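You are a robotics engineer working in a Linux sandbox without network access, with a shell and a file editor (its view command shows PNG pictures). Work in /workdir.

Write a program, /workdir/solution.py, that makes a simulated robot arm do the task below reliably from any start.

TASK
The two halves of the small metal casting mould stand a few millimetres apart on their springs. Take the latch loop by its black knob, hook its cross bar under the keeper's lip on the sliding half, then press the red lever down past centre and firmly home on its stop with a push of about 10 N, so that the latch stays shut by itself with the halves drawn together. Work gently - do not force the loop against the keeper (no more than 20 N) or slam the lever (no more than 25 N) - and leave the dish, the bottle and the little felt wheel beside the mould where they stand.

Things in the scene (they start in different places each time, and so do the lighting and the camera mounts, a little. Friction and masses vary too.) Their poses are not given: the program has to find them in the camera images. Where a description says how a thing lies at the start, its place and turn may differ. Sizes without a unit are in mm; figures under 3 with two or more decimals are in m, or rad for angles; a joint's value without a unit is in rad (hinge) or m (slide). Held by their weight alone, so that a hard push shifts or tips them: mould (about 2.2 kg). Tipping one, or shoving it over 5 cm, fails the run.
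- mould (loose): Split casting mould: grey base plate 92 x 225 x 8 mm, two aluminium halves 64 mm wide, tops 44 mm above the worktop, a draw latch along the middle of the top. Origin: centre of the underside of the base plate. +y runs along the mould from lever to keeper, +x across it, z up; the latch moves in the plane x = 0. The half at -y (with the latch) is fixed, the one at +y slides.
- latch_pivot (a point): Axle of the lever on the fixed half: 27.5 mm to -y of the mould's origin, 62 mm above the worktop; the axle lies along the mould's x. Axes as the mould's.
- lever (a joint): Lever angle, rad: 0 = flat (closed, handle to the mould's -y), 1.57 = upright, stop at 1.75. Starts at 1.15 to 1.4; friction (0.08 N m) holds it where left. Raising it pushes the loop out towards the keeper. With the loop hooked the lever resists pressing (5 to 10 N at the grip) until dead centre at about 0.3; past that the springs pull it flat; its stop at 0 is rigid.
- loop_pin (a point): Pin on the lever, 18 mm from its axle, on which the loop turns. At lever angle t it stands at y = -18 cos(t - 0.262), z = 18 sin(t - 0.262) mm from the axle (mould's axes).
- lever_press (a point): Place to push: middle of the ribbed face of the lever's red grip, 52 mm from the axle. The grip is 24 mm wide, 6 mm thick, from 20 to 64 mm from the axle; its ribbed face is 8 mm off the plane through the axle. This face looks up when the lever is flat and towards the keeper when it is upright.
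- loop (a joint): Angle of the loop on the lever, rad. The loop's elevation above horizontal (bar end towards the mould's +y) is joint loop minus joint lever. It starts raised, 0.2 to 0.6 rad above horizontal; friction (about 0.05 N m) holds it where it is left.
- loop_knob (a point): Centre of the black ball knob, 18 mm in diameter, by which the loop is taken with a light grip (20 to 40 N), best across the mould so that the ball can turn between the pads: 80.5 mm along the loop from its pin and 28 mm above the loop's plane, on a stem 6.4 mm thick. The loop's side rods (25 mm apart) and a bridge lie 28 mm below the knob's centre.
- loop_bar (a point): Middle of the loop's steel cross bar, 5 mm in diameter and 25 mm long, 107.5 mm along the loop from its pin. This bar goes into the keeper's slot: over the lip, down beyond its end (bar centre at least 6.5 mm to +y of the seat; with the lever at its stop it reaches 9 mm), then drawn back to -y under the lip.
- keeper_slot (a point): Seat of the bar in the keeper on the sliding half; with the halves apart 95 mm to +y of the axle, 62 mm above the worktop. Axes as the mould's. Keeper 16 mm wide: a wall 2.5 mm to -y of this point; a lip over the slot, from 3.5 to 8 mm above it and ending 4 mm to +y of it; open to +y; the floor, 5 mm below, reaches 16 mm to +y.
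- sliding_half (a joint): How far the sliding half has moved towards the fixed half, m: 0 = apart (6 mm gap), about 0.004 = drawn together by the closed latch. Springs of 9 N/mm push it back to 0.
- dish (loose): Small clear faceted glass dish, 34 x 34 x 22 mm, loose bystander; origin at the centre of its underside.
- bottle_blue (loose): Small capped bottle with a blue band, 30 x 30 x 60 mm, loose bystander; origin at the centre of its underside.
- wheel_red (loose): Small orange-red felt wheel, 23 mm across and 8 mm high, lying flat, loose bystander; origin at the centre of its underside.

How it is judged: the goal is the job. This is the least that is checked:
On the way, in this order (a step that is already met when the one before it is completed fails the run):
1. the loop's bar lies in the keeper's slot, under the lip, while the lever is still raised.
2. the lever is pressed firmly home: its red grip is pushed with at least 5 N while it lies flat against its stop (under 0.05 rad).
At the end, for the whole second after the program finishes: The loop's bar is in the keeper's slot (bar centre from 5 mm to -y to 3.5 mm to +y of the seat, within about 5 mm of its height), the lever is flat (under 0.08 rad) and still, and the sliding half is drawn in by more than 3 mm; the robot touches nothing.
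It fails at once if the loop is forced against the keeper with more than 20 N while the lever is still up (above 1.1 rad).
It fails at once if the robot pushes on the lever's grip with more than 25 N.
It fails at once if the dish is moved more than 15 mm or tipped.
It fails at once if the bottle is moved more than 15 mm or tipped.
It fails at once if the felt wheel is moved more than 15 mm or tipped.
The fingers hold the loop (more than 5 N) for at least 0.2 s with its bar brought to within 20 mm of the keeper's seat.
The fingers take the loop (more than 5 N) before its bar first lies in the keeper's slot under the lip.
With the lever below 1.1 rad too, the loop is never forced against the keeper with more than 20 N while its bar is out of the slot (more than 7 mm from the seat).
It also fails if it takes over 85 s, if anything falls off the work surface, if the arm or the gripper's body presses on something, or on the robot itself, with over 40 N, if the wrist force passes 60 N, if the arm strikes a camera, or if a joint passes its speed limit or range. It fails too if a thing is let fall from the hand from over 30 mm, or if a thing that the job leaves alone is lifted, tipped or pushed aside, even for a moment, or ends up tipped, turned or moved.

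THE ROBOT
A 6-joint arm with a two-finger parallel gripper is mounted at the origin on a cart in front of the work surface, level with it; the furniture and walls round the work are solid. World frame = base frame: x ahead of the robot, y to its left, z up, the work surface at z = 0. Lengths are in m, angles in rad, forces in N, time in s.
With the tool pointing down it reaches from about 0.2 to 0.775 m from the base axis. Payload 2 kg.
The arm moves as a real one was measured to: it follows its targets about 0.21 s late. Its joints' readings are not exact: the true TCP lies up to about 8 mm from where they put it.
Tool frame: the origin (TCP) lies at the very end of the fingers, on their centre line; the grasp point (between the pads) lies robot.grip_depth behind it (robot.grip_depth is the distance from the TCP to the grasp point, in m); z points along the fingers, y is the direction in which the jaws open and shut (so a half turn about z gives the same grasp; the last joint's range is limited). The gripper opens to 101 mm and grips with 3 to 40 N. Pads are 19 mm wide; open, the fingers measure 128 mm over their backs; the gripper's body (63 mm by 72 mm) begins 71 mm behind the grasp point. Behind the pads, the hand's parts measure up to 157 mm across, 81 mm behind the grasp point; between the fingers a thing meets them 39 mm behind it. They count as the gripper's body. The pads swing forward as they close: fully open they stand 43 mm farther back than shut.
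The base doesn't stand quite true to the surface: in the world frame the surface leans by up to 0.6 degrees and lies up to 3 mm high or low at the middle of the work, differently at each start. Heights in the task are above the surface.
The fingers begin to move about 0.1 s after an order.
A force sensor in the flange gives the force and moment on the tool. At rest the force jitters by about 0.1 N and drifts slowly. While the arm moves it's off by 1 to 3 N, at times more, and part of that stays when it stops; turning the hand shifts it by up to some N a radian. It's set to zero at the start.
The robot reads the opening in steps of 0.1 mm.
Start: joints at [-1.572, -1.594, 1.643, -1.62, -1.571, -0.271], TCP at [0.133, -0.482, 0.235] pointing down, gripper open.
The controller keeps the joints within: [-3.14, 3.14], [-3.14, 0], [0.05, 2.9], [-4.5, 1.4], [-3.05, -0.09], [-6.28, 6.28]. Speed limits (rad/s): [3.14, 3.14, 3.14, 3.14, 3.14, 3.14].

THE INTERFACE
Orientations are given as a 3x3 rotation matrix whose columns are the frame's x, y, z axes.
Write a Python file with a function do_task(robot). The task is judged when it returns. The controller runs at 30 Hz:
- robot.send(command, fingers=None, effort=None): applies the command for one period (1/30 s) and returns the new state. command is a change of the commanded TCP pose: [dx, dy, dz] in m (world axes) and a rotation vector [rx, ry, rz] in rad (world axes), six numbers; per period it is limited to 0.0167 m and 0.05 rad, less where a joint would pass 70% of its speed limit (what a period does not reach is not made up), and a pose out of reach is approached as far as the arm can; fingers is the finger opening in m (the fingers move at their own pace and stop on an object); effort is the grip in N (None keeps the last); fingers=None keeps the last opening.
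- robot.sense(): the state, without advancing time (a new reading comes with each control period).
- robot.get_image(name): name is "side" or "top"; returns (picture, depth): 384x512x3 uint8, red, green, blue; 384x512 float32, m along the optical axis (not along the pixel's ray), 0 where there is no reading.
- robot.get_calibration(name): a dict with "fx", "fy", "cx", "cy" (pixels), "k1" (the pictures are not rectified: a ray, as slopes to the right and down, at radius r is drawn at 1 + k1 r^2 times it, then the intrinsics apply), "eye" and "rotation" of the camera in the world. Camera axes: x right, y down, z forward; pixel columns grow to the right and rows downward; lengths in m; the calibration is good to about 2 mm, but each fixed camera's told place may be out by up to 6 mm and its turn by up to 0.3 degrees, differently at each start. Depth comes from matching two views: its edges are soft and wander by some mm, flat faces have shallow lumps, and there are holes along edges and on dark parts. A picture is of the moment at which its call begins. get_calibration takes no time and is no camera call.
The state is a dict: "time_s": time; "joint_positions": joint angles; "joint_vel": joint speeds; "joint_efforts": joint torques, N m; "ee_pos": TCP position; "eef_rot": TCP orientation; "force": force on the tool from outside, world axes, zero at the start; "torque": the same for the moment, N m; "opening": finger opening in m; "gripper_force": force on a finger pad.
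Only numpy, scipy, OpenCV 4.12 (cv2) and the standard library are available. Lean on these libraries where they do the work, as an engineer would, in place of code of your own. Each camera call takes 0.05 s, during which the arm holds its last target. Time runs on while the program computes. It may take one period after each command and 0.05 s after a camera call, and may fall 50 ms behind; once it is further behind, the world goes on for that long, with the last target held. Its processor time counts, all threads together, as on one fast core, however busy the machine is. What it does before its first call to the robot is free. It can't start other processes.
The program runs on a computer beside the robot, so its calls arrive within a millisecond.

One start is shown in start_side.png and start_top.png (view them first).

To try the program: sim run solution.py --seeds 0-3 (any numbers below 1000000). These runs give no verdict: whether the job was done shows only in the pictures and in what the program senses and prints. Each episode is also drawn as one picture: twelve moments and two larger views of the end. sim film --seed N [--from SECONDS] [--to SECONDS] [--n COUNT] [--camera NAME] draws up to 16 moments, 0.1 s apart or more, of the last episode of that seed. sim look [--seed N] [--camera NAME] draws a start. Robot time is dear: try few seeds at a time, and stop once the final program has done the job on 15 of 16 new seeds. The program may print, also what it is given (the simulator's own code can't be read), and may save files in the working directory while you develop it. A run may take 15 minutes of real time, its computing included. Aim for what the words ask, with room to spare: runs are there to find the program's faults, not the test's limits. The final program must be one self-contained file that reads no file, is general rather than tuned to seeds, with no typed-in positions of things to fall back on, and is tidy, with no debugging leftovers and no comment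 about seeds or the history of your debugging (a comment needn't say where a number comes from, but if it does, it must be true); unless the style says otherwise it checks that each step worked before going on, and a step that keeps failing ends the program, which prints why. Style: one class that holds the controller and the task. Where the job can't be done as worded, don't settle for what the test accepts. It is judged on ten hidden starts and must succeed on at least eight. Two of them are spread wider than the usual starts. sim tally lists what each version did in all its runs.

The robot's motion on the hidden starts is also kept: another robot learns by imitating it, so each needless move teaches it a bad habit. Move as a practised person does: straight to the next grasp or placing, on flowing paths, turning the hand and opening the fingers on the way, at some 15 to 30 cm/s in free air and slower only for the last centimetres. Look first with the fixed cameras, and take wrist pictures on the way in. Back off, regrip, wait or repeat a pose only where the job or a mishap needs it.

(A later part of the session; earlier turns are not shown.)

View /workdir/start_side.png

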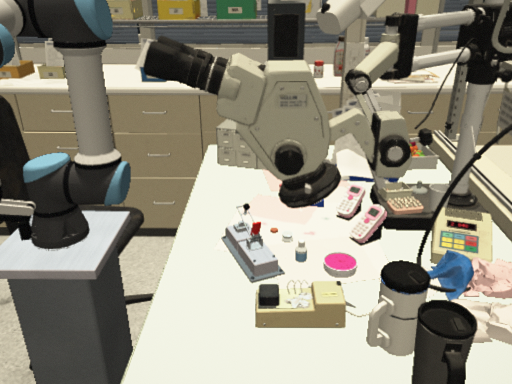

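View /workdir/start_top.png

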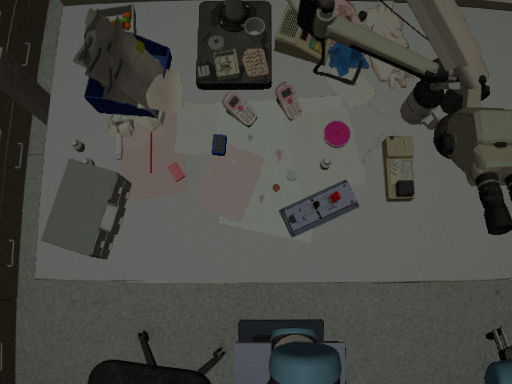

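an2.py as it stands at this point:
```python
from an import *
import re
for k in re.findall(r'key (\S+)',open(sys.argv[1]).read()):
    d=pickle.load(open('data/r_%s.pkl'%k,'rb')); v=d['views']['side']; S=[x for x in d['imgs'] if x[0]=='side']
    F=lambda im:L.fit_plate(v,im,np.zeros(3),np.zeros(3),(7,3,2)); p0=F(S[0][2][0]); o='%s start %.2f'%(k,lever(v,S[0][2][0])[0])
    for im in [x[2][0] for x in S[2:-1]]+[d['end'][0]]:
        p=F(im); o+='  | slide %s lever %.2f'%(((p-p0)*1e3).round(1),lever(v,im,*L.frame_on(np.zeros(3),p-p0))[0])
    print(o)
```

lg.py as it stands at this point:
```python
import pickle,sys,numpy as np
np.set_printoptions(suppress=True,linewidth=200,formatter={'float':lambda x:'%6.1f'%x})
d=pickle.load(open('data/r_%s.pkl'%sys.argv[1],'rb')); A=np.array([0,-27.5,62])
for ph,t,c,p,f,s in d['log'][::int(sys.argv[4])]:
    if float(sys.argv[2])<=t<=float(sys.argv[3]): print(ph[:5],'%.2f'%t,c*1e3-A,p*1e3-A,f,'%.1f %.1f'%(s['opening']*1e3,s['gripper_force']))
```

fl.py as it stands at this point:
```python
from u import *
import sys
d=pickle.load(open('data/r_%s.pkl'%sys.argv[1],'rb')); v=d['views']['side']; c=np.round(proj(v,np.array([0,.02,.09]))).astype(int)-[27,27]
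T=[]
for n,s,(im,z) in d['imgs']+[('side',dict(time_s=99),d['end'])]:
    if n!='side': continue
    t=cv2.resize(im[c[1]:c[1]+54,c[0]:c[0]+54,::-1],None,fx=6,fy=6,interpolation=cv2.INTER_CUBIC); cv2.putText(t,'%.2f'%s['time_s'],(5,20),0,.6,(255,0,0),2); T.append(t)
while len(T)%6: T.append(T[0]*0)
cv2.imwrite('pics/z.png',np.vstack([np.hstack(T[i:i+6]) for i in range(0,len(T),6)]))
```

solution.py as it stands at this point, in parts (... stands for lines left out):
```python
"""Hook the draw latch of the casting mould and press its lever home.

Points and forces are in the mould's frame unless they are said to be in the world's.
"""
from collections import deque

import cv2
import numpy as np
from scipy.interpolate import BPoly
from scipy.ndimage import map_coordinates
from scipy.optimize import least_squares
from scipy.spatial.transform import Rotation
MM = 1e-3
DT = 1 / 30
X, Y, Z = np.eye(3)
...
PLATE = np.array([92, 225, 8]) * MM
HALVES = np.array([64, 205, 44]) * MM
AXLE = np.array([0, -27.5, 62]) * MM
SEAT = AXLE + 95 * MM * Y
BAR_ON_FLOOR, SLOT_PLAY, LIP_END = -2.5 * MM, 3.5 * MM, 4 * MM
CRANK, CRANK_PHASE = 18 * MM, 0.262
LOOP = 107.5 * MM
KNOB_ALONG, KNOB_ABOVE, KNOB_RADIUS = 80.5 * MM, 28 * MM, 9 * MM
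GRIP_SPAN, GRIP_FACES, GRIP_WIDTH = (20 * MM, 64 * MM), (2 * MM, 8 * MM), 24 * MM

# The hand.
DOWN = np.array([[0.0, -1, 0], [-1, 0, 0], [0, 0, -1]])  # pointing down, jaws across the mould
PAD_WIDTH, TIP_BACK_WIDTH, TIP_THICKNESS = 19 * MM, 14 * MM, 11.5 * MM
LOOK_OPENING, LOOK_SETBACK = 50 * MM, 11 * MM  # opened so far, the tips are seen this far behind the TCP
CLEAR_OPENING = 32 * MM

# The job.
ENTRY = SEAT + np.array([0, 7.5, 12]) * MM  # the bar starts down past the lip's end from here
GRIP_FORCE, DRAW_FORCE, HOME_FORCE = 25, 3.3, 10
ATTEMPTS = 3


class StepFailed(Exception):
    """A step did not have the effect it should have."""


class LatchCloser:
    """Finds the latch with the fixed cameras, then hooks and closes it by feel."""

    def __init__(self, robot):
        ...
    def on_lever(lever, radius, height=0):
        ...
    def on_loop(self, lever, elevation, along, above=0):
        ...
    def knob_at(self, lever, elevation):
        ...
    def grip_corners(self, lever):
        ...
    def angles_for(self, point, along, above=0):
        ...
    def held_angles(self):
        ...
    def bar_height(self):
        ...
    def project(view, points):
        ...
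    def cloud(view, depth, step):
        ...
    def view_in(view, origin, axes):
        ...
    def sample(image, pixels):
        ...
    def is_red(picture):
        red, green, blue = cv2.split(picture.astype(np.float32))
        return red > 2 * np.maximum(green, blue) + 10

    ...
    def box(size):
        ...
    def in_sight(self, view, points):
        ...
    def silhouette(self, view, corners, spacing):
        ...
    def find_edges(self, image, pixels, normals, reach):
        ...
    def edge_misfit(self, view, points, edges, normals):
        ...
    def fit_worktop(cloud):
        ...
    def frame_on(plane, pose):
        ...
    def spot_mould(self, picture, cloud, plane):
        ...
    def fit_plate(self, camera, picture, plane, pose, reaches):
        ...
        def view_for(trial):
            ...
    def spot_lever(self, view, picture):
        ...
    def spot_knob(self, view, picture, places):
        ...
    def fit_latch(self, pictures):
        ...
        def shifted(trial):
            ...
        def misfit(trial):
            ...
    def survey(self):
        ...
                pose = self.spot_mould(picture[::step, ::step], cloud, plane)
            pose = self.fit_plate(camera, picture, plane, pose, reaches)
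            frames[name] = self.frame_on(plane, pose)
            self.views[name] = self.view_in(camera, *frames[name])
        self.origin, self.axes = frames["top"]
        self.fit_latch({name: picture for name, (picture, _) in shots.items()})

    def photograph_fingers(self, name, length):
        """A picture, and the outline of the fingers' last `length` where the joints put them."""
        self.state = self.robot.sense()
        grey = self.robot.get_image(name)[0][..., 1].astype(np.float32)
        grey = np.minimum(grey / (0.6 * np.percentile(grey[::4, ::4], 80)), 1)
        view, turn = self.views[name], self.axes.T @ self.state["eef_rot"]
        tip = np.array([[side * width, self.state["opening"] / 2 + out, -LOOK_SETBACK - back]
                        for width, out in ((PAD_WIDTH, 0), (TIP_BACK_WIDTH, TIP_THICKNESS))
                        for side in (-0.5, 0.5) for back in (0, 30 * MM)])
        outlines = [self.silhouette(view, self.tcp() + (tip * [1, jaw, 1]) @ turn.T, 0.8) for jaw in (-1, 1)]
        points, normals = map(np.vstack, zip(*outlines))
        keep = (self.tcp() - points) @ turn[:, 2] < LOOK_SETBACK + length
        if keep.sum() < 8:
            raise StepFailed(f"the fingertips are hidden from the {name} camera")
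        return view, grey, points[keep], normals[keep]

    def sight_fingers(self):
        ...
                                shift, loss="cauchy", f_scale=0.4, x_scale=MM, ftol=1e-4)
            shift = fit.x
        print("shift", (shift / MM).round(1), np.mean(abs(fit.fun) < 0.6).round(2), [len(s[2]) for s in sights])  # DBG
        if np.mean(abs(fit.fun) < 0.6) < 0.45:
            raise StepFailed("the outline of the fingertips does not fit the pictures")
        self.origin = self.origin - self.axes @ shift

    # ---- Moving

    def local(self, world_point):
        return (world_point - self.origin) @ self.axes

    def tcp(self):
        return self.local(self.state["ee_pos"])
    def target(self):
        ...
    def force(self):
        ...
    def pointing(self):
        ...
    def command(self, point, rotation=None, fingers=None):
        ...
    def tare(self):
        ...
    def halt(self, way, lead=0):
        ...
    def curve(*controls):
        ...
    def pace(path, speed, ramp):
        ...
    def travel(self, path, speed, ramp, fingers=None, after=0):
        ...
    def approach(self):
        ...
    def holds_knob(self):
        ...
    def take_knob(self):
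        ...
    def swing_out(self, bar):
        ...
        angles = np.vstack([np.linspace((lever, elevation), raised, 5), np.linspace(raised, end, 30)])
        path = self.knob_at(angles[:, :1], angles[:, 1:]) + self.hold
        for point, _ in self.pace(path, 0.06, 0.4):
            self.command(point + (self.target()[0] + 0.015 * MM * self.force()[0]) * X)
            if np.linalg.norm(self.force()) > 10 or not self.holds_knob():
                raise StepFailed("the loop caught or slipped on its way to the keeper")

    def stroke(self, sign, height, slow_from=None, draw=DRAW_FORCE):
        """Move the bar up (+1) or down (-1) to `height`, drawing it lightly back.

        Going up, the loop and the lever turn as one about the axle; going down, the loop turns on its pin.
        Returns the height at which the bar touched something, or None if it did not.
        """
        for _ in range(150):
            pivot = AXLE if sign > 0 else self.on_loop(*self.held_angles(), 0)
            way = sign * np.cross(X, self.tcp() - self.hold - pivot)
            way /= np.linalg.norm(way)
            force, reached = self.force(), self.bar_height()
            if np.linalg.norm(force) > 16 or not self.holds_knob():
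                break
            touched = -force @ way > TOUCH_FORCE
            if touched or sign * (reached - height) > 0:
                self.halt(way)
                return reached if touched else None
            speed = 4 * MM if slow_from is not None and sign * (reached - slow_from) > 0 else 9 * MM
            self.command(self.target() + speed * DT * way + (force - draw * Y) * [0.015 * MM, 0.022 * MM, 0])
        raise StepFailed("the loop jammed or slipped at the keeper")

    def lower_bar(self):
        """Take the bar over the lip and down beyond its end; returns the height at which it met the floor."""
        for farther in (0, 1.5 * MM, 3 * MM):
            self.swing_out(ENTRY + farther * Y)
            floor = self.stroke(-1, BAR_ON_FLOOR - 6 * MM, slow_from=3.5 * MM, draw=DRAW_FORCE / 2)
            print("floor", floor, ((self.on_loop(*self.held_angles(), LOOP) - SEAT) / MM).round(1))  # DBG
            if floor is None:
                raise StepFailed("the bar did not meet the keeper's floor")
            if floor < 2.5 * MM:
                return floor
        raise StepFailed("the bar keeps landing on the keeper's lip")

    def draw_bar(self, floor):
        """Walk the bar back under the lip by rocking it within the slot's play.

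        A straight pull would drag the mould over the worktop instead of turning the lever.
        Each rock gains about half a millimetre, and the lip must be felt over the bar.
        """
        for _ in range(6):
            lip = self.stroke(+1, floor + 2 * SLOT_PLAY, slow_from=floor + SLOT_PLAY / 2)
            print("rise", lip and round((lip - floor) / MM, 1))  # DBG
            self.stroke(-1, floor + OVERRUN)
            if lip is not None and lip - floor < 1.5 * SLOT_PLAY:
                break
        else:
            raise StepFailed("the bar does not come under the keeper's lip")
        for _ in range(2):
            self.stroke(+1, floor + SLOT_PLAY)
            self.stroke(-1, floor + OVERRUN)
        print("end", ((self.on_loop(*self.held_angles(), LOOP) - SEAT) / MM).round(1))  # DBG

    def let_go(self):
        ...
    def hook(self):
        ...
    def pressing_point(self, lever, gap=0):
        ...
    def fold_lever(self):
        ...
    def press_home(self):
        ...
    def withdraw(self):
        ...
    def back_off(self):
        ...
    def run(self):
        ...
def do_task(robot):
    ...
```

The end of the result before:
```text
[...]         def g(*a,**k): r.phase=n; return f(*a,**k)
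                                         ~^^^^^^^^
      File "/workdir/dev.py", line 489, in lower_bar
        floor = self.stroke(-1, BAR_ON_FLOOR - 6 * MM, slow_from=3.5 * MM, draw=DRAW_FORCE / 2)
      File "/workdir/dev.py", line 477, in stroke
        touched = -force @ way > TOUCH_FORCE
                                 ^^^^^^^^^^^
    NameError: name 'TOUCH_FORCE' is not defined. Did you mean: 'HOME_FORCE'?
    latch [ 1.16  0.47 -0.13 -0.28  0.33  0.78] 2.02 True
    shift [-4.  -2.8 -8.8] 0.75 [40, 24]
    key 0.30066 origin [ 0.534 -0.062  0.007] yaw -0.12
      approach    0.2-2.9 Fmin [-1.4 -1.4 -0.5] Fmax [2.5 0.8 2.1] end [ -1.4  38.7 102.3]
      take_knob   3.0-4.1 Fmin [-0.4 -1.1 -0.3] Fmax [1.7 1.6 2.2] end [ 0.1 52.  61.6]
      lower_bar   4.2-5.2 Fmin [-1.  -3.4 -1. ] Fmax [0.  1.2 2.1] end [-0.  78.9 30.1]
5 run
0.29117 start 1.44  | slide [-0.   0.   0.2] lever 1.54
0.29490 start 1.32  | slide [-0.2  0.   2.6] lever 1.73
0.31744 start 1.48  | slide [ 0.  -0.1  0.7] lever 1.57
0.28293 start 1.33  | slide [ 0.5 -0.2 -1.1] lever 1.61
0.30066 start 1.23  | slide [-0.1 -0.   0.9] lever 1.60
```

```bash
cd /workdir; sed -i 's/^GRIP_FORCE, DRAW_FORCE, HOME_FORCE = .*/OVERRUN = 0.6 * MM  # the bar runs on about this far when a stroke is halted\nGRIP_FORCE, DRAW_FORCE, TOUCH_FORCE, HOME_FORCE = 25, 3.3, 3.5, 10/' solution.py
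cat solution.py wrap.txt tw3.txt > dev.py; sim run dev.py --seeds 2 > o.txt; grep -v drawn o.txt; python3 an2.py o.txt; python3 lg.py 0.29117 5.2 10.6 2
```

```text
seed 2: ran (16.95 s, 0.1 s of it while the program computed)
  peaks (forces smoothed over 0.04 s; joint_speed as a share of its limit): {'wrist_N': 11.09, 'joint_speed': 0.3}
  printed:
    latch [ 1.41  0.31 -0.05 -0.25  0.17  0.74] 2.16 True
    shift [0.2 0.7 1.5] 0.74 [41, 24]
    floor -0.0021188710731208163 [ 0.   5.2 -2.2]
    rise 4.4
    end [ 0.   2.6 -1.9]
    home 10.4 0.2
    The latch is hooked and pressed home.
    key 0.29117 origin [0.44  0.025 0.003] yaw -0.41
      approach    0.2-3.1 Fmin [-1.4 -1.8 -1.7] Fmax [0.9 0.  1.4] end [-0.4 49.1 93.2]
      take_knob   3.2-4.3 Fmin [-1.  -2.  -0.6] Fmax [0.3 0.5 1.4] end [ 0.  66.3 53.7]
      lower_bar   4.3-7.1 Fmin [-2.4 -2.5 -0.4] Fmax [1.  2.3 7.9] end [ 0.1 84.1 16.2]
      draw_bar    7.1-10.6 Fmin [-3.  -1.2 -5. ] Fmax [ 1.6  4.6 10.4] end [-0.6 80.8 16.1]
      fold_lever  10.6-13.3 Fmin [-1.4 -2.4 -0.7] Fmax [1.1 3.1 9.8] end [  0.2 -42.9  15.7]
      press_home  13.3-14.8 Fmin [-3.8 -0.6  0.1] Fmax [ 0.7  0.6 10.7] end [  0.2 -44.2   7.9]
      withdraw    14.9-15.6 Fmin [-3.9 -0.5 -0.9] Fmax [ 0.4  0.5 10.7] end [  0.4 -44.2  55.8]
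1 run
0.29117 start 1.44  | slide [-0.4 -1.   3.4] lever 1.43  | slide [-0.4 -1.1  3.5] lever 0.05
lower 5.20 [  -0.2   82.3   27.3] [  -0.0   80.6   30.5] [  -0.1   -1.9    0.2] 15.8 22.2
lower 5.27 [  -0.2   82.3   26.7] [  -0.1   81.2   29.2] [   0.4   -2.2    0.7] 15.8 22.2
lower 5.33 [  -0.2   82.4   26.2] [  -0.1   81.6   28.2] [   0.1   -2.0    0.7] 15.8 22.1
lower 5.40 [  -0.2   82.4   25.6] [  -0.1   81.9   27.5] [  -0.2   -1.8    1.1] 15.8 22.1
lower 5.47 [  -0.2   82.4   25.0] [  -0.1   82.0   26.9] [  -0.1   -1.5    1.4] 15.8 22.2
lower 5.53 [  -0.2   82.4   24.4] [  -0.0   82.1   26.3] [  -0.3   -0.8    1.5] 15.8 22.1
lower 5.60 [  -0.2   82.5   23.9] [  -0.1   82.3   25.7] [  -0.1    0.1    1.5] 15.8 22.1
lower 5.67 [  -0.2   82.6   23.3] [  -0.1   82.4   25.2] [   0.2    0.2    1.7] 15.8 22.2
lower 5.73 [  -0.2   82.7   22.7] [  -0.1   82.5   24.6] [   0.1    0.8    2.5] 15.8 22.2
lower 5.80 [  -0.2   82.8   22.1] [  -0.0   82.6   24.1] [   0.1    1.1    2.6] 15.8 22.2
lower 5.87 [  -0.2   82.9   21.5] [  -0.0   82.7   23.5] [  -0.1    1.1    2.9] 15.8 22.2
lower 5.93 [  -0.2   83.1   21.0] [  -0.1   82.9   22.9] [  -0.3    1.5    3.0] 15.8 22.2
lower 6.00 [  -0.2   83.2   20.4] [  -0.0   83.0   22.4] [  -0.2    1.7    3.0] 15.8 22.2
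lower 6.07 [  -0.3   83.3   19.8] [  -0.0   83.1   21.8] [  -0.4    1.7    3.5] 15.8 22.2
lower 6.13 [  -0.3   83.5   19.2] [  -0.0   83.3   21.2] [  -0.1    1.9    2.7] 15.8 22.2
lower 6.20 [  -0.3   83.6   18.6] [  -0.1   83.4   20.6] [   0.7    2.3    1.3] 15.8 22.1
lower 6.27 [  -0.2   83.7   18.4] [  -0.1   83.5   20.0] [   1.0    1.5    1.5] 15.8 22.1
lower 6.33 [  -0.2   83.7   18.1] [  -0.1   83.6   19.5] [   0.8    1.3    1.6] 15.8 22.1
lower 6.40 [  -0.2   83.8   17.8] [  -0.1   83.7   19.0] [   0.2    0.8    1.7] 15.8 22.1
lower 6.47 [  -0.2   83.8   17.6] [  -0.0   83.7   18.7] [   0.2    1.1    1.7] 15.8 22.1
lower 6.53 [  -0.2   83.8   17.3] [  -0.1   83.8   18.4] [   0.6    1.1    1.7] 15.8 22.1
lower 6.60 [  -0.2   83.8   17.0] [  -0.0   83.8   18.1] [  -0.2    0.7    1.5] 15.8 22.1
lower 6.67 [  -0.2   83.8   16.8] [  -0.1   83.9   17.8] [  -0.2    1.1    1.6] 15.8 22.1
lower 6.73 [  -0.2   83.9   16.5] [  -0.0   83.9   17.5] [   0.1    1.4    1.7] 15.8 22.1
lower 6.80 [  -0.2   83.9   16.3] [  -0.1   84.0   17.3] [   0.3    1.7    1.5] 15.8 22.1
lower 6.87 [  -0.2   83.9   16.0] [  -0.0   84.0   17.0] [   0.3    1.6    2.0] 15.8 22.1
lower 6.93 [  -0.2   84.0   15.7] [  -0.0   84.0   16.7] [   0.2    1.6    2.0] 15.8 22.1
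lower 7.00 [  -0.2   84.0   15.5] [  -0.1   84.1   16.4] [   0.1    1.9    1.7] 15.8 22.1
lower 7.07 [  -0.2   84.1   15.2] [   0.0   84.1   16.3] [  -1.2    0.1    6.0] 15.8 22.5
draw_ 7.13 [  -0.2   83.7   16.5] [   0.1   84.1   16.2] [  -2.6   -1.2    9.4] 15.8 22.9
draw_ 7.20 [  -0.3   83.3   17.1] [   0.1   84.1   16.2] [  -1.3    0.2    5.5] 15.8 22.4
draw_ 7.27 [  -0.3   83.0   17.6] [  -0.1   84.0   16.4] [  -0.0    2.6    0.9] 15.8 22.0
draw_ 7.33 [  -0.3   82.7   18.2] [  -0.1   83.8   16.9] [   0.4    3.2    0.6] 15.8 22.0
draw_ 7.40 [  -0.3   82.5   18.8] [  -0.1   83.6   17.4] [   0.4    3.4    1.0] 15.8 22.0
draw_ 7.47 [  -0.3   82.4   19.2] [  -0.1   83.3   17.9] [   0.6    3.7    1.0] 15.8 22.0
draw_ 7.53 [  -0.2   82.3   19.4] [  -0.1   83.1   18.4] [   0.9    3.5    1.1] 15.8 22.0
draw_ 7.60 [  -0.2   82.2   19.6] [  -0.1   82.9   18.9] [   0.4    3.7    1.0] 15.8 22.0
draw_ 7.67 [  -0.2   82.1   19.9] [  -0.1   82.8   19.3] [   0.5    3.7    0.8] 15.8 22.0
draw_ 7.73 [  -0.2   82.0   20.1] [  -0.1   82.6   19.5] [   1.2    4.4   -1.5] 15.8 21.9
draw_ 7.80 [  -0.2   82.3   19.5] [  -0.2   82.5   19.7] [   0.7    3.6   -2.9] 15.8 22.0
draw_ 7.87 [  -0.1   82.4   18.9] [  -0.3   82.4   19.8] [   0.5    3.6   -3.1] 15.8 22.0
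draw_ 7.93 [  -0.1   82.6   18.4] [  -0.2   82.5   19.7] [  -0.0    2.2   -0.4] 15.8 22.3
draw_ 8.00 [  -0.1   82.6   17.8] [  -0.2   82.5   19.4] [  -0.1    1.8    1.0] 15.8 22.4
draw_ 8.07 [  -0.2   82.7   17.2] [  -0.1   82.6   18.9] [  -0.9    2.1    1.6] 15.8 22.5
draw_ 8.13 [  -0.2   82.7   16.6] [  -0.1   82.7   18.4] [  -0.8    1.8    1.6] 15.8 22.5
draw_ 8.20 [  -0.2   82.8   16.0] [  -0.1   82.8   17.9] [  -0.5    2.1    1.8] 15.8 22.5
draw_ 8.27 [  -0.2   82.8   15.4] [  -0.1   82.8   17.3] [  -1.0    2.4    1.6] 15.8 22.5
draw_ 8.33 [  -0.2   82.9   14.8] [  -0.2   83.0   16.7] [  -0.6    2.2    1.5] 15.8 22.5
draw_ 8.40 [  -0.2   82.6   16.4] [  -0.1   83.0   16.2] [  -1.5    1.4    6.4] 15.8 22.9
draw_ 8.47 [  -0.3   82.3   16.9] [   0.0   83.0   16.1] [  -2.5    0.7    8.8] 15.8 23.2
draw_ 8.53 [  -0.4   82.0   17.5] [  -0.1   82.9   16.3] [  -0.8    3.1    2.2] 15.8 22.5
draw_ 8.60 [  -0.4   81.7   18.1] [  -0.2   82.7   16.6] [   0.5    3.4    0.8] 15.8 22.4
draw_ 8.67 [  -0.4   81.5   18.6] [  -0.2   82.6   17.2] [   0.5    3.6    1.0] 15.8 22.4
draw_ 8.73 [  -0.4   81.3   19.2] [  -0.2   82.3   17.8] [   0.7    3.7    0.3] 15.8 22.4
draw_ 8.80 [  -0.3   81.1   19.7] [  -0.2   82.1   18.3] [   0.6    3.5    0.8] 15.8 22.4
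draw_ 8.87 [  -0.3   80.9   20.3] [  -0.3   81.9   18.9] [   0.6    3.8    1.2] 15.8 22.4
draw_ 8.93 [  -0.3   81.4   19.0] [  -0.3   81.6   19.4] [   1.6    4.6   -3.8] 15.8 22.1
draw_ 9.00 [  -0.3   81.6   18.4] [  -0.4   81.3   19.4] [   0.8    3.2   -4.2] 15.8 22.2
draw_ 9.07 [  -0.3   81.7   17.8] [  -0.4   81.4   19.3] [  -0.1    1.4   -0.3] 15.8 22.6
draw_ 9.13 [  -0.3   81.7   17.2] [  -0.3   81.5   18.9] [  -1.0    0.7    0.9] 15.8 22.7
draw_ 9.20 [  -0.3   81.7   16.6] [  -0.3   81.6   18.4] [  -1.2    0.9    1.0] 15.8 22.7
draw_ 9.27 [  -0.3   81.7   16.0] [  -0.3   81.7   17.9] [  -1.0    1.0    1.3] 15.8 22.7
draw_ 9.33 [  -0.4   81.7   15.4] [  -0.3   81.8   17.3] [  -1.0    1.2    1.2] 15.8 22.7
draw_ 9.40 [  -0.4   81.7   14.9] [  -0.3   81.8   16.7] [  -1.0    1.9    1.7] 15.8 22.7
draw_ 9.47 [  -0.4   81.5   16.4] [  -0.3   81.9   16.2] [  -1.7    1.2    5.5] 15.8 23.1
draw_ 9.53 [  -0.5   81.1   16.9] [  -0.2   81.9   16.1] [  -2.9    0.2    8.5] 15.8 23.3
draw_ 9.60 [  -0.6   80.8   17.5] [  -0.3   81.8   16.3] [  -0.8    2.7    1.6] 15.8 22.7
draw_ 9.67 [  -0.6   80.6   18.0] [  -0.4   81.6   16.6] [  -0.2    3.8    1.2] 15.8 22.6
draw_ 9.73 [  -0.6   80.4   18.6] [  -0.5   81.4   17.2] [   0.0    3.4    0.9] 15.8 22.6
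draw_ 9.80 [  -0.6   80.1   19.2] [  -0.5   81.2   17.7] [   0.3    3.8    1.1] 15.8 22.6
draw_ 9.87 [  -0.6   79.9   19.7] [  -0.5   81.0   18.3] [   0.1    3.9    0.9] 15.8 22.6
draw_ 9.93 [  -0.6   79.7   20.3] [  -0.5   80.7   18.8] [   0.3    3.4    0.5] 15.8 22.6
draw_ 10.00 [  -0.5   80.5   18.4] [  -0.6   80.4   19.3] [   0.5    3.2   -3.9] 15.8 22.2
draw_ 10.07 [  -0.5   80.6   17.8] [  -0.6   80.4   19.2] [   0.2    2.2   -1.2] 15.8 22.5
draw_ 10.13 [  -0.5   80.7   17.2] [  -0.5   80.5   18.9] [  -0.5    1.3    1.2] 15.8 22.7
draw_ 10.20 [  -0.5   80.7   16.6] [  -0.5   80.6   18.4] [  -0.8    1.1    1.4] 15.8 22.7
draw_ 10.27 [  -0.6   80.7   16.0] [  -0.5   80.7   17.9] [  -0.5    1.2    1.1] 15.8 22.7
draw_ 10.33 [  -0.6   80.7   15.4] [  -0.5   80.8   17.3] [  -0.6    1.7    1.4] 15.8 22.7
draw_ 10.40 [  -0.6   80.8   14.9] [  -0.5   80.9   16.8] [  -0.9    1.8    1.5] 15.8 22.7
draw_ 10.47 [  -0.6   80.5   16.4] [  -0.5   80.9   16.2] [  -0.9    1.8    2.8] 15.8 22.9
draw_ 10.53 [  -0.6   80.5   16.4] [  -0.4   80.9   16.0] [  -2.5    0.5    6.9] 15.8 23.3
draw_ 10.60 [  -0.6   80.5   16.4] [  -0.6   80.8   16.1] [  -0.7   -0.2    0.2] 18.8 0.0
```

```bash
cd /workdir; python3 - <<'E'
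s=open('solution.py').read()
def rep(a,b):
    global s
    assert a in s,a
    s=s.replace(a,b)
rep("OVERRUN = 0.6 * MM  # the bar runs on about this far when a stroke is halted","ROCK_LOW, ROCK_HIGH = 1.1 * MM, 3.1 * MM  # over the floor; halted here, the bar runs on to just clear floor and lip")
rep("floor + OVERRUN","floor + ROCK_LOW")
rep("self.stroke(+1, floor + SLOT_PLAY)","self.stroke(+1, floor + ROCK_HIGH)")
rep("[0, 7.5, 12]","[0, 7.7, 12]")
rep("slow_from=None, draw=DRAW_FORCE)","slow_from=None, draw=DRAW_FORCE, touch=TOUCH_FORCE)")
rep("-force @ way > TOUCH_FORCE","-force @ way > touch")
rep("slow_from=3.5 * MM, draw=DRAW_FORCE / 2)","slow_from=2.5 * MM, draw=1.5, touch=4.5)")
open('solution.py','w').write(s)
E
cat solution.py wrap.txt tw3.txt > dev.py; sim run dev.py --seeds 3-9 > o.txt; grep -v -e drawn -e approach -e withdraw o.txt; python3 an2.py o.txt
```

```text
seed 3: ran (17.3 s, 0.05 s of it while the program computed)
  peaks (forces smoothed over 0.04 s; joint_speed as a share of its limit): {'wrist_N': 11.27, 'joint_speed': 0.24}
  printed:
    latch [ 1.24  0.48 -0.18 -0.24  0.07  0.69] 1.3 True
    shift [-4.  -5.  -3.6] 0.73 [35, 24]
    floor -0.0015149783739937112 [ 0.   5.6 -1.6]
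    rise 4.2
    end [ 0.   3.7 -0.9]
    home 10.5 -0.0
    The latch is hooked and pressed home.
    key 0.29490 origin [0.416 0.107 0.002] yaw 0.08
      take_knob   3.3-4.4 Fmin [-0.5 -1.  -0.3] Fmax [1.7 1.  1.8] end [ 0.1 54.2 62.9]
      lower_bar   4.4-7.2 Fmin [-1.7 -3.1 -1.1] Fmax [0.7 2.5 7.5] end [ 0.3 84.4 16.7]
      draw_bar    7.2-10.3 Fmin [-2.  -0.4 -3.8] Fmax [1.6 4.4 9. ] end [ 0.1 81.9 16.9]
      fold_lever  10.3-13.0 Fmin [-0.8 -2.8 -1.8] Fmax [1.6 3.2 6.5] end [  0.2 -43.   15.8]
      press_home  13.1-15.2 Fmin [-3.9 -0.9 -0.2] Fmax [ 0.9  1.1 10.5] end [  0.2 -44.2   5.9]
seed 4: ran (17.07 s, 0.05 s of it while the program computed)
  peaks (forces smoothed over 0.04 s; joint_speed as a share of its limit): {'wrist_N': 11.11, 'joint_speed': 0.31}
  printed:
    latch [ 1.4   0.34  0.04 -0.36  0.32  0.98] 1.89 True
    shift [ -9.    0.3 -10.6] 0.76 [38, 24]
    floor -0.002585845478248548 [ 0.   5.5 -2.7]
    rise 4.3
    end [ 0.   3.5 -2.2]
    home 10.8 -0.1
    The latch is hooked and pressed home.
    key 0.31744 origin [0.45  0.052 0.009] yaw -0.42
      take_knob   3.2-4.3 Fmin [-3.6 -0.2 -1.2] Fmax [0.3 1.9 1.5] end [-0.2 64.9 55.5]
      lower_bar   4.3-7.1 Fmin [-2.6 -2.4 -0.1] Fmax [0.6 1.7 7.3] end [-0.5 84.7 15.9]
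      draw_bar    7.2-10.2 Fmin [-2.2 -1.3 -4.1] Fmax [1.8 5.4 9.1] end [-0.7 82.2 15.9]
      fold_lever  10.2-12.9 Fmin [-0.7 -2.3 -1.2] Fmax [1.4 3.4 8.7] end [  0.3 -42.9  15.8]
      press_home  13.0-15.0 Fmin [-3.9 -0.5 -0.3] Fmax [ 0.8  0.9 10.6] end [  0.2 -44.2   6.4]
seed 5: ran (17.01 s, 0.06 s of it while the program computed)
  peaks (forces smoothed over 0.04 s; joint_speed as a share of its limit): {'wrist_N': 10.57, 'joint_speed': 0.25}
  printed:
    latch [ 1.25  0.43 -0.01 -0.26  0.47  0.9 ] 2.42 True
    shift [-5.  -1.9 -5. ] 0.72 [29, 24]
    floor -0.0012782715151399282 [ 0.   5.5 -1.3]
    rise 5.0
    end [ 0.   3.3 -0.9]
    home 9.8 -0.1
    The latch is hooked and pressed home.
    key 0.28293 origin [0.541 0.039 0.003] yaw -0.22
      take_knob   3.3-4.4 Fmin [-6.2 -2.5 -0.2] Fmax [2.1 2.5 2.6] end [-0.3 57.3 60. ]
      lower_bar   4.4-7.1 Fmin [-2.8 -2.8 -1.1] Fmax [0.6 1.7 7.7] end [-0.7 84.  16.9]
      draw_bar    7.1-10.4 Fmin [-2.7 -0.8 -3.3] Fmax [1.  4.5 9. ] end [-0.9 81.3 16.9]
      fold_lever  10.5-13.1 Fmin [-1.6 -2.3 -1.2] Fmax [0.8 2.8 8.3] end [  0.2 -42.9  15.7]
      press_home  13.2-14.9 Fmin [-3.9 -0.7 -0.2] Fmax [ 0.5  0.4 10.1] end [  0.2 -44.1   7.8]
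seed 6: ran (17.07 s, 0.05 s of it while the program computed)
  peaks (forces smoothed over 0.04 s; joint_speed as a share of its limit): {'wrist_N': 10.11, 'joint_speed': 0.24}
  printed:
    latch [ 1.16  0.47 -0.13 -0.28  0.33  0.78] 2.02 True
    shift [-4.  -2.8 -8.8] 0.75 [40, 24]
    floor -0.0014336988930864075 [ 0.   5.5 -1.5]
    rise 4.6
    end [ 0.   3.5 -1. ]
    home 9.7 -0.6
    The latch is hooked and pressed home.
    key 0.30066 origin [ 0.534 -0.062  0.008] yaw -0.12
      take_knob   3.0-4.1 Fmin [-0.4 -1.1 -0.3] Fmax [1.7 1.6 2.2] end [ 0.1 52.  61.6]
      lower_bar   4.2-6.9 Fmin [-1.8 -3.4 -1. ] Fmax [0.5 1.8 7.6] end [ 0.  82.9 16.4]
      draw_bar    7.0-10.2 Fmin [-2.2  0.3 -2.6] Fmax [1.7 4.5 8.5] end [-0.1 80.4 16.3]
      fold_lever  10.2-12.9 Fmin [-2.  -3.3 -1.2] Fmax [1.  2.7 8.9] end [  0.3 -43.   15.8]
      press_home  12.9-15.0 Fmin [-3.7 -0.9 -0.8] Fmax [0.6 1.4 9.3] end [  0.2 -44.2   6.6]
seed 7: ran (16.77 s, 0.09 s of it while the program computed)
  peaks (forces smoothed over 0.04 s; joint_speed as a share of its limit): {'wrist_N': 11.98, 'joint_speed': 0.29}
  printed:
    latch [ 1.41  0.32  0.04 -0.35  0.57  0.89] 2.06 True
    shift [-5.5 -2.7 -3. ] 0.83 [36, 24]
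    floor -0.0018297408635410684 [ 0.   5.5 -1.9]
    rise 5.0
    end [ 0.   3.6 -1.3]
    home 11.0 0.3
    The latch is hooked and pressed home.
    key 0.30162 origin [0.443 0.025 0.004] yaw -0.27
      take_knob   3.2-4.3 Fmin [-2.4 -2.6 -0.4] Fmax [1.1 0.8 1.5] end [-0.1 65.3 54.3]
      lower_bar   4.3-6.9 Fmin [-1.8 -3.  -0.6] Fmax [0.6 1.7 7.9] end [-0.4 83.8 16.3]
      draw_bar    6.9-10.2 Fmin [-2.4 -0.9 -3.6] Fmax [1.5 5.3 9.5] end [-0.5 81.3 16.4]
      fold_lever  10.3-12.9 Fmin [-2.4 -3.1 -0.7] Fmax [0.8 2.4 8.8] end [  0.2 -43.   15.7]
      press_home  13.0-14.7 Fmin [-4.3 -1.1  0.2] Fmax [ 0.9 -0.  11.6] end [  0.1 -44.1   7.6]
seed 8: ran (36.11 s, 0.12 s of it while the program computed)
  peaks (forces smoothed over 0.04 s; joint_speed as a share of its limit): {'wrist_N': 11.92, 'joint_speed': 0.21}
  printed:
    latch [ 1.22  0.48 -0.32 -0.09  0.08  0.97] 1.78 True
    shift [-8.9 -3.  15.9] 0.81 [19, 24]
    Attempt 1 of 3 failed: the loop caught or slipped on its way to the keeper.
    latch [ 1.42  0.15 -0.04 -0.16 -0.06  1.27] 1.0 True
    shift [-8.4 -3.1 14.3] 0.79 [18, 24]
    floor 0.016607183240634316 [ 0.   6.7 15.7]
    floor 0.016007094838153643 [ 0.   7.9 15.3]
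    floor 0.016216731143349553 [ 0.   9.4 15.4]
    Attempt 2 of 3 failed: the bar keeps landing on the keeper's lip.
    latch [ 1.68 -0.09 -0.05 -0.03  0.    0.8 ] 0.36 True
    shift [-6.9 -4.  -0.9] 0.84 [19, 24]
    floor -0.0018169161441251788 [ 0.   7.3 -1.9]
    rise None
    rise None
    rise 4.5
    end [ 0.   3.1 -1.3]
    home 9.9 -0.3
    The latch is hooked and pressed home.
    key 0.28782 origin [0.584 0.037 0.005] yaw 0.28
      take_knob   3.4-19.9 Fmin [-9.  -1.  -1.5] Fmax [1.  4.3 4.4] end [-0.  84.2 23.8]
      lower_bar   4.7-22.0 Fmin [-3.8 -7.9 -1.7] Fmax [ 2.   6.2 10.3] end [-0.  85.  16.1]
      draw_bar    22.1-29.2 Fmin [-2.  -0.4 -3.1] Fmax [1.  3.9 7.5] end [-0.1 80.1 16. ]
      fold_lever  29.2-31.9 Fmin [-1.5 -2.6 -1.2] Fmax [0.7 2.8 7.3] end [  0.2 -43.1  15.8]
      press_home  31.9-34.0 Fmin [-3.6 -1.4 -0.5] Fmax [0.4 1.8 9.7] end [  0.2 -44.2   7.3]
seed 9: ran (18.46 s, 0.07 s of it while the program computed)
  peaks (forces smoothed over 0.04 s; joint_speed as a share of its limit): {'wrist_N': 10.44, 'joint_speed': 0.22}
  printed:
    latch [ 1.24  0.49 -0.06 -0.29  0.27  0.8 ] 1.27 True
    shift [ 1.5 -0.2 -1.8] 0.81 [35, 24]
    floor -2.1597693788732997e-05 [ 0.   5.6 -0.1]
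    rise 5.3
    rise 4.3
    end [0.  3.1 0.5]
    home 9.8 0.3
    The latch is hooked and pressed home.
    key 0.28903 origin [0.479 0.09  0.005] yaw 0.28
      take_knob   3.4-4.4 Fmin [-0.8 -0.9 -1.4] Fmax [5.  1.9 2.2] end [ 0.4 52.2 63.9]
      lower_bar   4.5-7.0 Fmin [-2.3 -3.3 -0.9] Fmax [3.  1.8 8.5] end [ 0.8 83.2 17.6]
      draw_bar    7.0-11.6 Fmin [-3.1 -0.1 -3.5] Fmax [1.4 4.6 9.9] end [ 0.7 80.  17.7]
      fold_lever  11.6-14.3 Fmin [-1.9 -2.8 -1. ] Fmax [0.6 2.4 8.7] end [  0.2 -43.2  15.9]
      press_home  14.4-16.4 Fmin [-3.7 -1.   0.1] Fmax [ 0.9  2.  10.4] end [  0.1 -44.2   6.8]
7 run
0.29490 start 1.32  | slide [-0.1 -0.  -0. ] lever 1.54  | slide [-0.1 -0.   1.2] lever 0.05
0.31744 start 1.48  | slide [-0.1 -0.1  0.3] lever 1.47  | slide [-0.1 -0.2  1.3] lever 0.06
0.28293 start 1.33  | slide [ 0.5 -0.4 -0.7] lever 1.50  | slide [ 0.4 -0.5 -0.6] lever 0.05
0.30066 start 1.23  | slide [-0.  -0.   0.5] lever 1.49  | slide [-0.1  0.1  0.4] lever 0.05
0.30162 start 1.47  | slide [-0.   0.   0.1] lever 1.47  | slide [0.  0.1 0.4] lever 0.05
Traceback (most recent call last):
  File "/workdir/an2.py", line 7, in <module>
    p=F(im); o+='  | slide %s lever %.2f'%(((p-p0)*1e3).round(1),lever(v,im,*L.frame_on(np.zeros(3),p-p0))[0])
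                                                                 ~~~~~^^^^^^^^^^^^^^^^^^^^^^^^^^^^^^^^^^^^
  File "/workdir/an.py", line 8, in lever
    d=(I[...,0]-I[...,1]); w=np.clip((d/np.percentile(d[red>.6],30)-.2)/.7,0,1)*m; yy,xx=np.mgrid[:64,:64]; cen=np.array([(w*xx).sum(),(w*yy).sum()])/w.sum()+c
                                        ~~~~~~~~~~~~~^^^^^^^^^^^^^^
IndexError: index -1 is out of bounds for axis 0 with size 0
```

```bash
cd /workdir; cat > rp.py <<'E'
import pickle,sys,numpy as np,cv2
from solution import *
class Fake:
    grip_depth=.015
    def __init__(s,d,i): s.d=d; s.i=i
    def sense(s): return s.d['imgs'][min(s.i,len(s.d['imgs'])-1)][1]
    def get_calibration(s,n): return s.d['cal'][n]
    def get_image(s,n):
        m,_,x=s.d['imgs'][s.i]; assert m==n; s.i+=1; return x
def replay(d,i=0):
    t=LatchCloser(Fake(d,i)); t.survey(); o=t.origin.copy(); S=[]; f=t.photograph_fingers
    def g(*a): S.append(f(*a)); return S[-1]
    t.photograph_fingers=g; t.sight_fingers(); sh=(o-t.origin)@t.axes; T=[]
    for (v,grey,p,n),j in zip(S,(2,3)):
        c=np.round(t.project(v,p.mean(0))).astype(int)-22; F=lambda q:tuple(map(int,np.round((q-c+.5)*7-.5)))
        im=cv2.resize(np.clip(d['imgs'][i+j][2][0][c[1]:c[1]+44,c[0]:c[0]+44,::-1]*(2.2 if j==3 else 1),0,255).astype(np.uint8),None,fx=7,fy=7,interpolation=cv2.INTER_CUBIC)
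        for q in t.project(v,p+sh): cv2.circle(im,F(q),1,(0,255,0),-1)
        for q in t.project(v,p): cv2.circle(im,F(q),1,(0,0,255),-1)
        T.append(im)
    return np.vstack(T)
if __name__=='__main__':
    T=[]
    for a in sys.argv[1:]:
        k,_,i=a.partition(':'); print(k); T.append(replay(pickle.load(open('data/r_%s.pkl'%k,'rb')),int(i or 0)))
    while len(T)>6 and len(T)%6: T.append(T[0]*0)
    cv2.imwrite('pics/z.png',np.vstack([np.hstack(T[i:i+6]) for i in range(0,len(T),6)]))
E
cp data/r_0.28782.pkl data/r_bad8.pkl; python3 rp.py bad8:0 bad8:4 bad8:8 0.28903 0.29490
```

View /workdir/pics/z.png

```text
bad8
latch [ 1.22  0.48 -0.32 -0.09  0.08  0.97] 1.78 True
shift [-8.9 -3.  15.9] 0.81 [19, 24]
bad8
latch [ 1.42  0.15 -0.04 -0.16 -0.06  1.27] 1.0 True
shift [-8.4 -3.1 14.3] 0.79 [18, 24]
bad8
latch [ 1.68 -0.09 -0.05 -0.03  0.    0.8 ] 0.36 True
shift [-6.9 -4.  -0.9] 0.84 [19, 24]
0.28903
latch [ 1.24  0.49 -0.06 -0.29  0.27  0.8 ] 1.27 True
shift [ 1.5 -0.2 -1.8] 0.81 [35, 24]
0.29490
latch [ 1.24  0.48 -0.18 -0.24  0.07  0.69] 1.3 True
shift [-4.  -5.  -3.6] 0.73 [35, 24]
```

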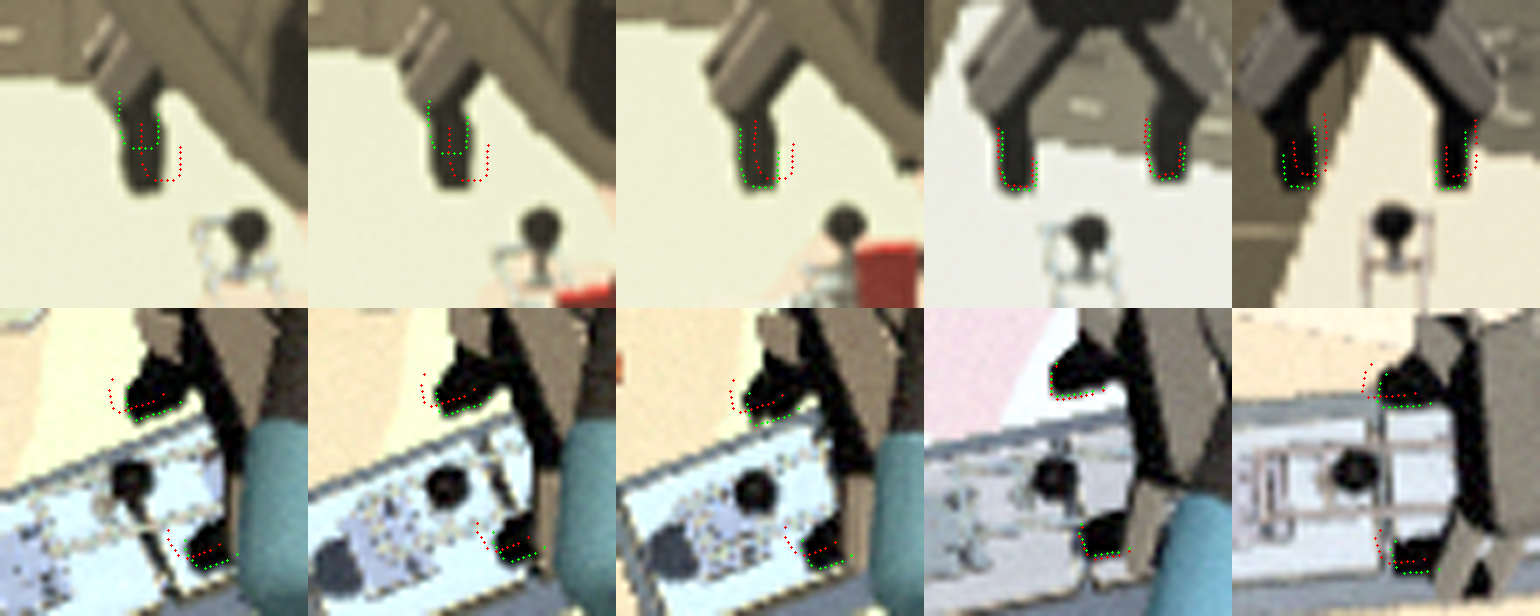

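```bash
cd /workdir; python3 - <<'E'
s=open('solution.py').read()
def rep(a,b):
    global s
    assert a in s,a
    s=s.replace(a,b)
a=s.index('    def photograph_fingers'); b=s.index('    # ---- Moving')
s=s[:a]+'''    def photograph_fingers(self, name, length, flank_weight):
        """A picture with the outline of the fingers' last `length`, where the joints put them."""
        self.state = self.robot.sense()
        grey = self.robot.get_image(name)[0][..., 1].astype(np.float32)
        view, turn, tcp = self.views[name], self.axes.T @ self.state["eef_rot"], self.tcp()
        tip = np.array([[side * width, self.state["opening"] / 2 + out, -LOOK_SETBACK - back]
                        for width, out in ((PAD_WIDTH, 0), (TIP_BACK_WIDTH, TIP_THICKNESS))
                        for side in (-0.5, 0.5) for back in (0, 30 * MM)])
        outlines = [self.silhouette(view, tcp + (tip * [1, jaw, 1]) @ turn.T, 0.8) for jaw in (-1, 1)]
        points, normals = map(np.vstack, zip(*outlines))
        keep = (tcp - points) @ turn[:, 2] < LOOK_SETBACK + length
        points, normals = points[keep], normals[keep]
        forward = self.project(view, tcp + MM * turn[:, 2]) - self.project(view, tcp)
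        on_end = normals @ forward > 0.6 * np.linalg.norm(forward)
        if on_end.sum() < 3:
            raise StepFailed(f"the fingertips are hidden from the {name} camera")
        patch = cv2.getRectSubPix(grey, (40, 40), tuple(self.project(view, points.mean(0))))
        black, bright = np.percentile(patch, [1, 85])
        grey = np.clip((grey - black) / (0.6 * (bright - black)), 0, 1)
        return Sight(view, grey, points, normals, on_end, np.where(on_end, 2, flank_weight))

    def contrast(self, sight, shifts):
        """How well each point of a shifted outline has black inside it and none outside, up to 1."""
        anchor = sight.points[0]
        moved = self.project(sight.view, anchor + shifts) - self.project(sight.view, anchor)
        pixels = self.project(sight.view, sight.points) + moved[..., None, :]
        outside, inside = (self.sample(sight.grey, pixels + side * sight.normals) for side in (1.2, -1.2))
        return np.minimum(2 * outside, 1) - np.minimum(2 * inside, 1)

    def sight_fingers(self):
        """See where the black fingertips really are, and take the arm's error into the mould's frame."""
        sights = [self.photograph_fingers("side", 18 * MM, 1), self.photograph_fingers("top", 10 * MM, 0.4)]
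        shifts = np.mgrid[-18:19:3, -18:19:3, -18:19:3].reshape(3, -1).T * MM
        shift = shifts[sum(self.contrast(sight, shifts) @ sight.weights for sight in sights).argmax()]

        def misfit(trial, edges):
            return np.concatenate([s.weights**0.5 * self.edge_misfit(s.view, s.points + trial, found, s.normals)
                                   for s, found in zip(sights, edges)])

        for reach in (2, 1.5):
            edges = [self.find_edges(s.grey, self.project(s.view, s.points + shift), s.normals, reach) for s in sights]
            shift = least_squares(misfit, shift, args=[edges], loss="cauchy", f_scale=0.5, x_scale=MM, ftol=1e-4).x
        print("shift", (shift / MM).round(1), [(round(float(self.contrast(s, shift)[s.on_end].mean()), 2), int(s.on_end.sum())) for s in sights])  # DBG
        if min(self.contrast(sight, shift)[sight.on_end].mean() for sight in sights) < 0.35:
            raise StepFailed("the ends of the fingers are not to be made out")
        self.origin = self.origin - self.axes @ shift

'''+s[b:]
rep("import deque","import deque, namedtuple")
rep("ATTEMPTS = 3\n",'ATTEMPTS = 3\n\nSight = namedtuple("Sight", "view grey points normals on_end weights")\n')
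rep("red > 2 * np","red > 1.6 * np")
rep("50 * MM, 11 * MM","50 * MM, 10.3 * MM")
rep("slow_from=2.5 * MM","slow_from=3 * MM"); rep("floor < 2.5 * MM","floor < 4 * MM")
open('solution.py','w').write(s)
E
python3 rp.py bad8:0 bad8:4 bad8:8 0.28903 0.29490 0.31744 0.28293 0.30066 0.30162 0.29117 0.31892 | grep shift
cat solution.py > dev.py; cat >> dev.py <<'E'

def do_task(robot):
    t=LatchCloser(robot); t.survey(); print(t.origin.round(3),'yaw',round(np.arctan2(t.axes[1,0],t.axes[0,0]),2))
E
sim run dev.py --seeds 10-39 | grep -v -e peaks -e printed -e drawn | paste - - -
```

View /workdir/pics/z.png

```text
shift [-7.5 -4.3 -0. ] [(0.81, 4), (0.78, 8)]
seed 10: ran (1.45 s, 0.05 s of it while the program computed)	    latch [ 1.19  0.54  0.04 -0.31  0.5   0.94] 1.63 True	    [0.47  0.097 0.004] yaw -0.35
seed 11: ran (1.48 s, 0.08 s of it while the program computed)	    latch [ 1.33  0.37 -0.08 -0.35  0.25  0.97] 2.22 True	    [ 0.568 -0.022 -0.001] yaw -0.47
seed 12: ran (1.47 s, 0.07 s of it while the program computed)	    latch [ 1.28  0.48 -0.03 -0.26  0.53  0.89] 2.66 True	    [0.563 0.012 0.001] yaw -0.32
seed 13: ran (1.47 s, 0.07 s of it while the program computed)	    latch [ 1.29  0.34 -0.02 -0.26  0.4   0.55] 1.51 True	    [0.475 0.169 0.006] yaw -0.24
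seed 14: ran (1.45 s, 0.05 s of it while the program computed)	    latch [ 1.21  0.51 -0.05 -0.19 -0.27  0.84] 1.24 True	    [0.513 0.132 0.002] yaw 0.37
seed 15: ran (1.46 s, 0.06 s of it while the program computed)	    latch [ 1.25  0.38  0.03 -0.42  0.6   0.21] 1.94 True	    [0.471 0.195 0.002] yaw -0.46
seed 16: ran (1.47 s, 0.07 s of it while the program computed)	    latch [ 1.33  0.32 -0.   -0.24  0.52  1.05] 2.49 True	    [ 0.473 -0.051  0.008] yaw -0.15
seed 17: ran (1.45 s, 0.05 s of it while the program computed)	    latch [ 1.3   0.42 -0.01 -0.47  0.57  1.05] 1.88 True	    [ 0.44  -0.003 -0.003] yaw -0.13
seed 18: ran (1.45 s, 0.05 s of it while the program computed)	    latch [ 1.35  0.36  0.01 -0.27  0.18  0.82] 1.84 True	    [ 0.457  0.098 -0.001] yaw -0.41
seed 19: ran (1.45 s, 0.05 s of it while the program computed)	    latch [ 1.27  0.4  -0.   -0.2   0.35  0.72] 2.0 True	    [0.481 0.183 0.002] yaw -0.44
seed 20: ran (1.45 s, 0.05 s of it while the program computed)	    latch [ 1.34  0.26 -0.08 -0.23 -0.01  0.91] 1.1 True	    [0.465 0.067 0.006] yaw 0.03
seed 21: ran (1.45 s, 0.05 s of it while the program computed)	    latch [ 1.22  0.42  0.02 -0.4   0.29  1.08] 2.26 True	    [0.511 0.108 0.006] yaw -0.41
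seed 22: ran (1.46 s, 0.06 s of it while the program computed)	    latch [ 1.27  0.37  0.04 -0.23  0.14  0.75] 0.81 True	    [ 0.454 -0.071  0.   ] yaw 0.15
seed 23: ran (1.4 s)	    latch [ 1.32  0.42 -0.01 -0.26 -0.03  1.25] 3.4 False	    [ 0.591  0.005 -0.001] yaw -0.39
seed 24: ran (1.45 s, 0.05 s of it while the program computed)	    latch [ 1.18  0.49 -0.12 -0.32  0.06  0.89] 1.62 True	    [ 0.51   0.029 -0.003] yaw 0.01
seed 25: ran (1.46 s, 0.06 s of it while the program computed)	    latch [ 1.31  0.42 -0.02 -0.24  0.35  0.7 ] 1.08 True	    [ 0.429 -0.109 -0.005] yaw -0.13
seed 26: ran (1.47 s, 0.07 s of it while the program computed)	    latch [ 1.3   0.45 -0.01 -0.29  0.45  1.07] 1.3 True	    [ 0.426  0.119 -0.005] yaw 0.21
seed 27: ran (1.48 s, 0.08 s of it while the program computed)	    latch [ 1.34  0.31  0.09 -0.37  0.51  0.94] 1.96 True	    [0.478 0.089 0.004] yaw -0.17
seed 28: ran (1.45 s, 0.05 s of it while the program computed)	    latch [ 1.21  0.5   0.03 -0.26  0.6   1.08] 2.18 True	    [0.441 0.074 0.006] yaw -0.46
seed 29: ran (1.45 s, 0.05 s of it while the program computed)	    latch [ 1.37  0.3  -0.11 -0.16  0.37  0.89] 1.67 True	    [ 0.558  0.01  -0.001] yaw -0.23
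seed 30: ran (1.46 s, 0.06 s of it while the program computed)	    latch [ 1.3   0.43 -0.11 -0.2   0.3   0.74] 1.43 True	    [ 0.577  0.021 -0.004] yaw 0.1
seed 31: ran (1.47 s, 0.07 s of it while the program computed)	    latch [ 1.23  0.44 -0.14 -0.21  0.04  0.62] 1.6 True	    [ 0.559  0.03  -0.001] yaw -0.03
seed 32: ran (1.47 s, 0.07 s of it while the program computed)	    latch [ 1.27  0.36 -0.06 -0.54  0.37  0.85] 1.92 True	    [0.49  0.169 0.003] yaw -0.17
seed 33: ran (1.45 s, 0.05 s of it while the program computed)	    latch [ 1.35  0.26  0.02 -0.28  0.34  0.51] 1.81 True	    [ 0.463 -0.043  0.005] yaw -0.24
seed 34: ran (1.48 s, 0.08 s of it while the program computed)	    latch [ 1.38  0.25 -0.01 -0.23  0.53  0.75] 1.05 True	    [0.478 0.046 0.002] yaw 0.15
seed 35: ran (1.4 s)	    latch [ 1.16  0.53 -0.39 -0.17  0.01  0.66] 2.46 True	    [ 0.521 -0.037  0.007] yaw 0.45
seed 36: ran (1.45 s, 0.05 s of it while the program computed)	    latch [ 1.2   0.48 -0.03 -0.33  0.39  0.66] 1.75 True	    [0.455 0.047 0.   ] yaw -0.09
seed 37: ran (1.47 s, 0.07 s of it while the program computed)	    latch [ 1.23  0.5  -0.11 -0.34  0.23  1.08] 1.43 True	    [ 0.518  0.106 -0.   ] yaw 0.21
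seed 38: ran (1.47 s, 0.07 s of it while the program computed)	    latch [ 1.26  0.43 -0.02 -0.45  0.51  0.91] 2.01 True	    [0.5   0.05  0.003] yaw 0.14
seed 39: ran (1.45 s, 0.05 s of it while the program computed)	    latch [ 1.3   0.46 -0.07 -0.27  0.34  0.62] 1.91 True	    [ 0.581 -0.001  0.006] yaw -0.19
30 run		
Traceback (most recent call last):
  File "/workdir/rp.py", line 24, in <module>
    k,_,i=a.partition(':'); print(k); T.append(replay(pickle.load(open('data/r_%s.pkl'%k,'rb')),int(i or 0)))
                                               ~~~~~~^^^^^^^^^^^^^^^^^^^^^^^^^^^^^^^^^^^^^^^^^^^^^^^^^^^^^^^
  File "/workdir/rp.py", line 14, in replay
    for (v,grey,p,n),j in zip(S,(2,3)):
        ^^^^^^^^^^^^
ValueError: too many values to unpack (expected 4)
```

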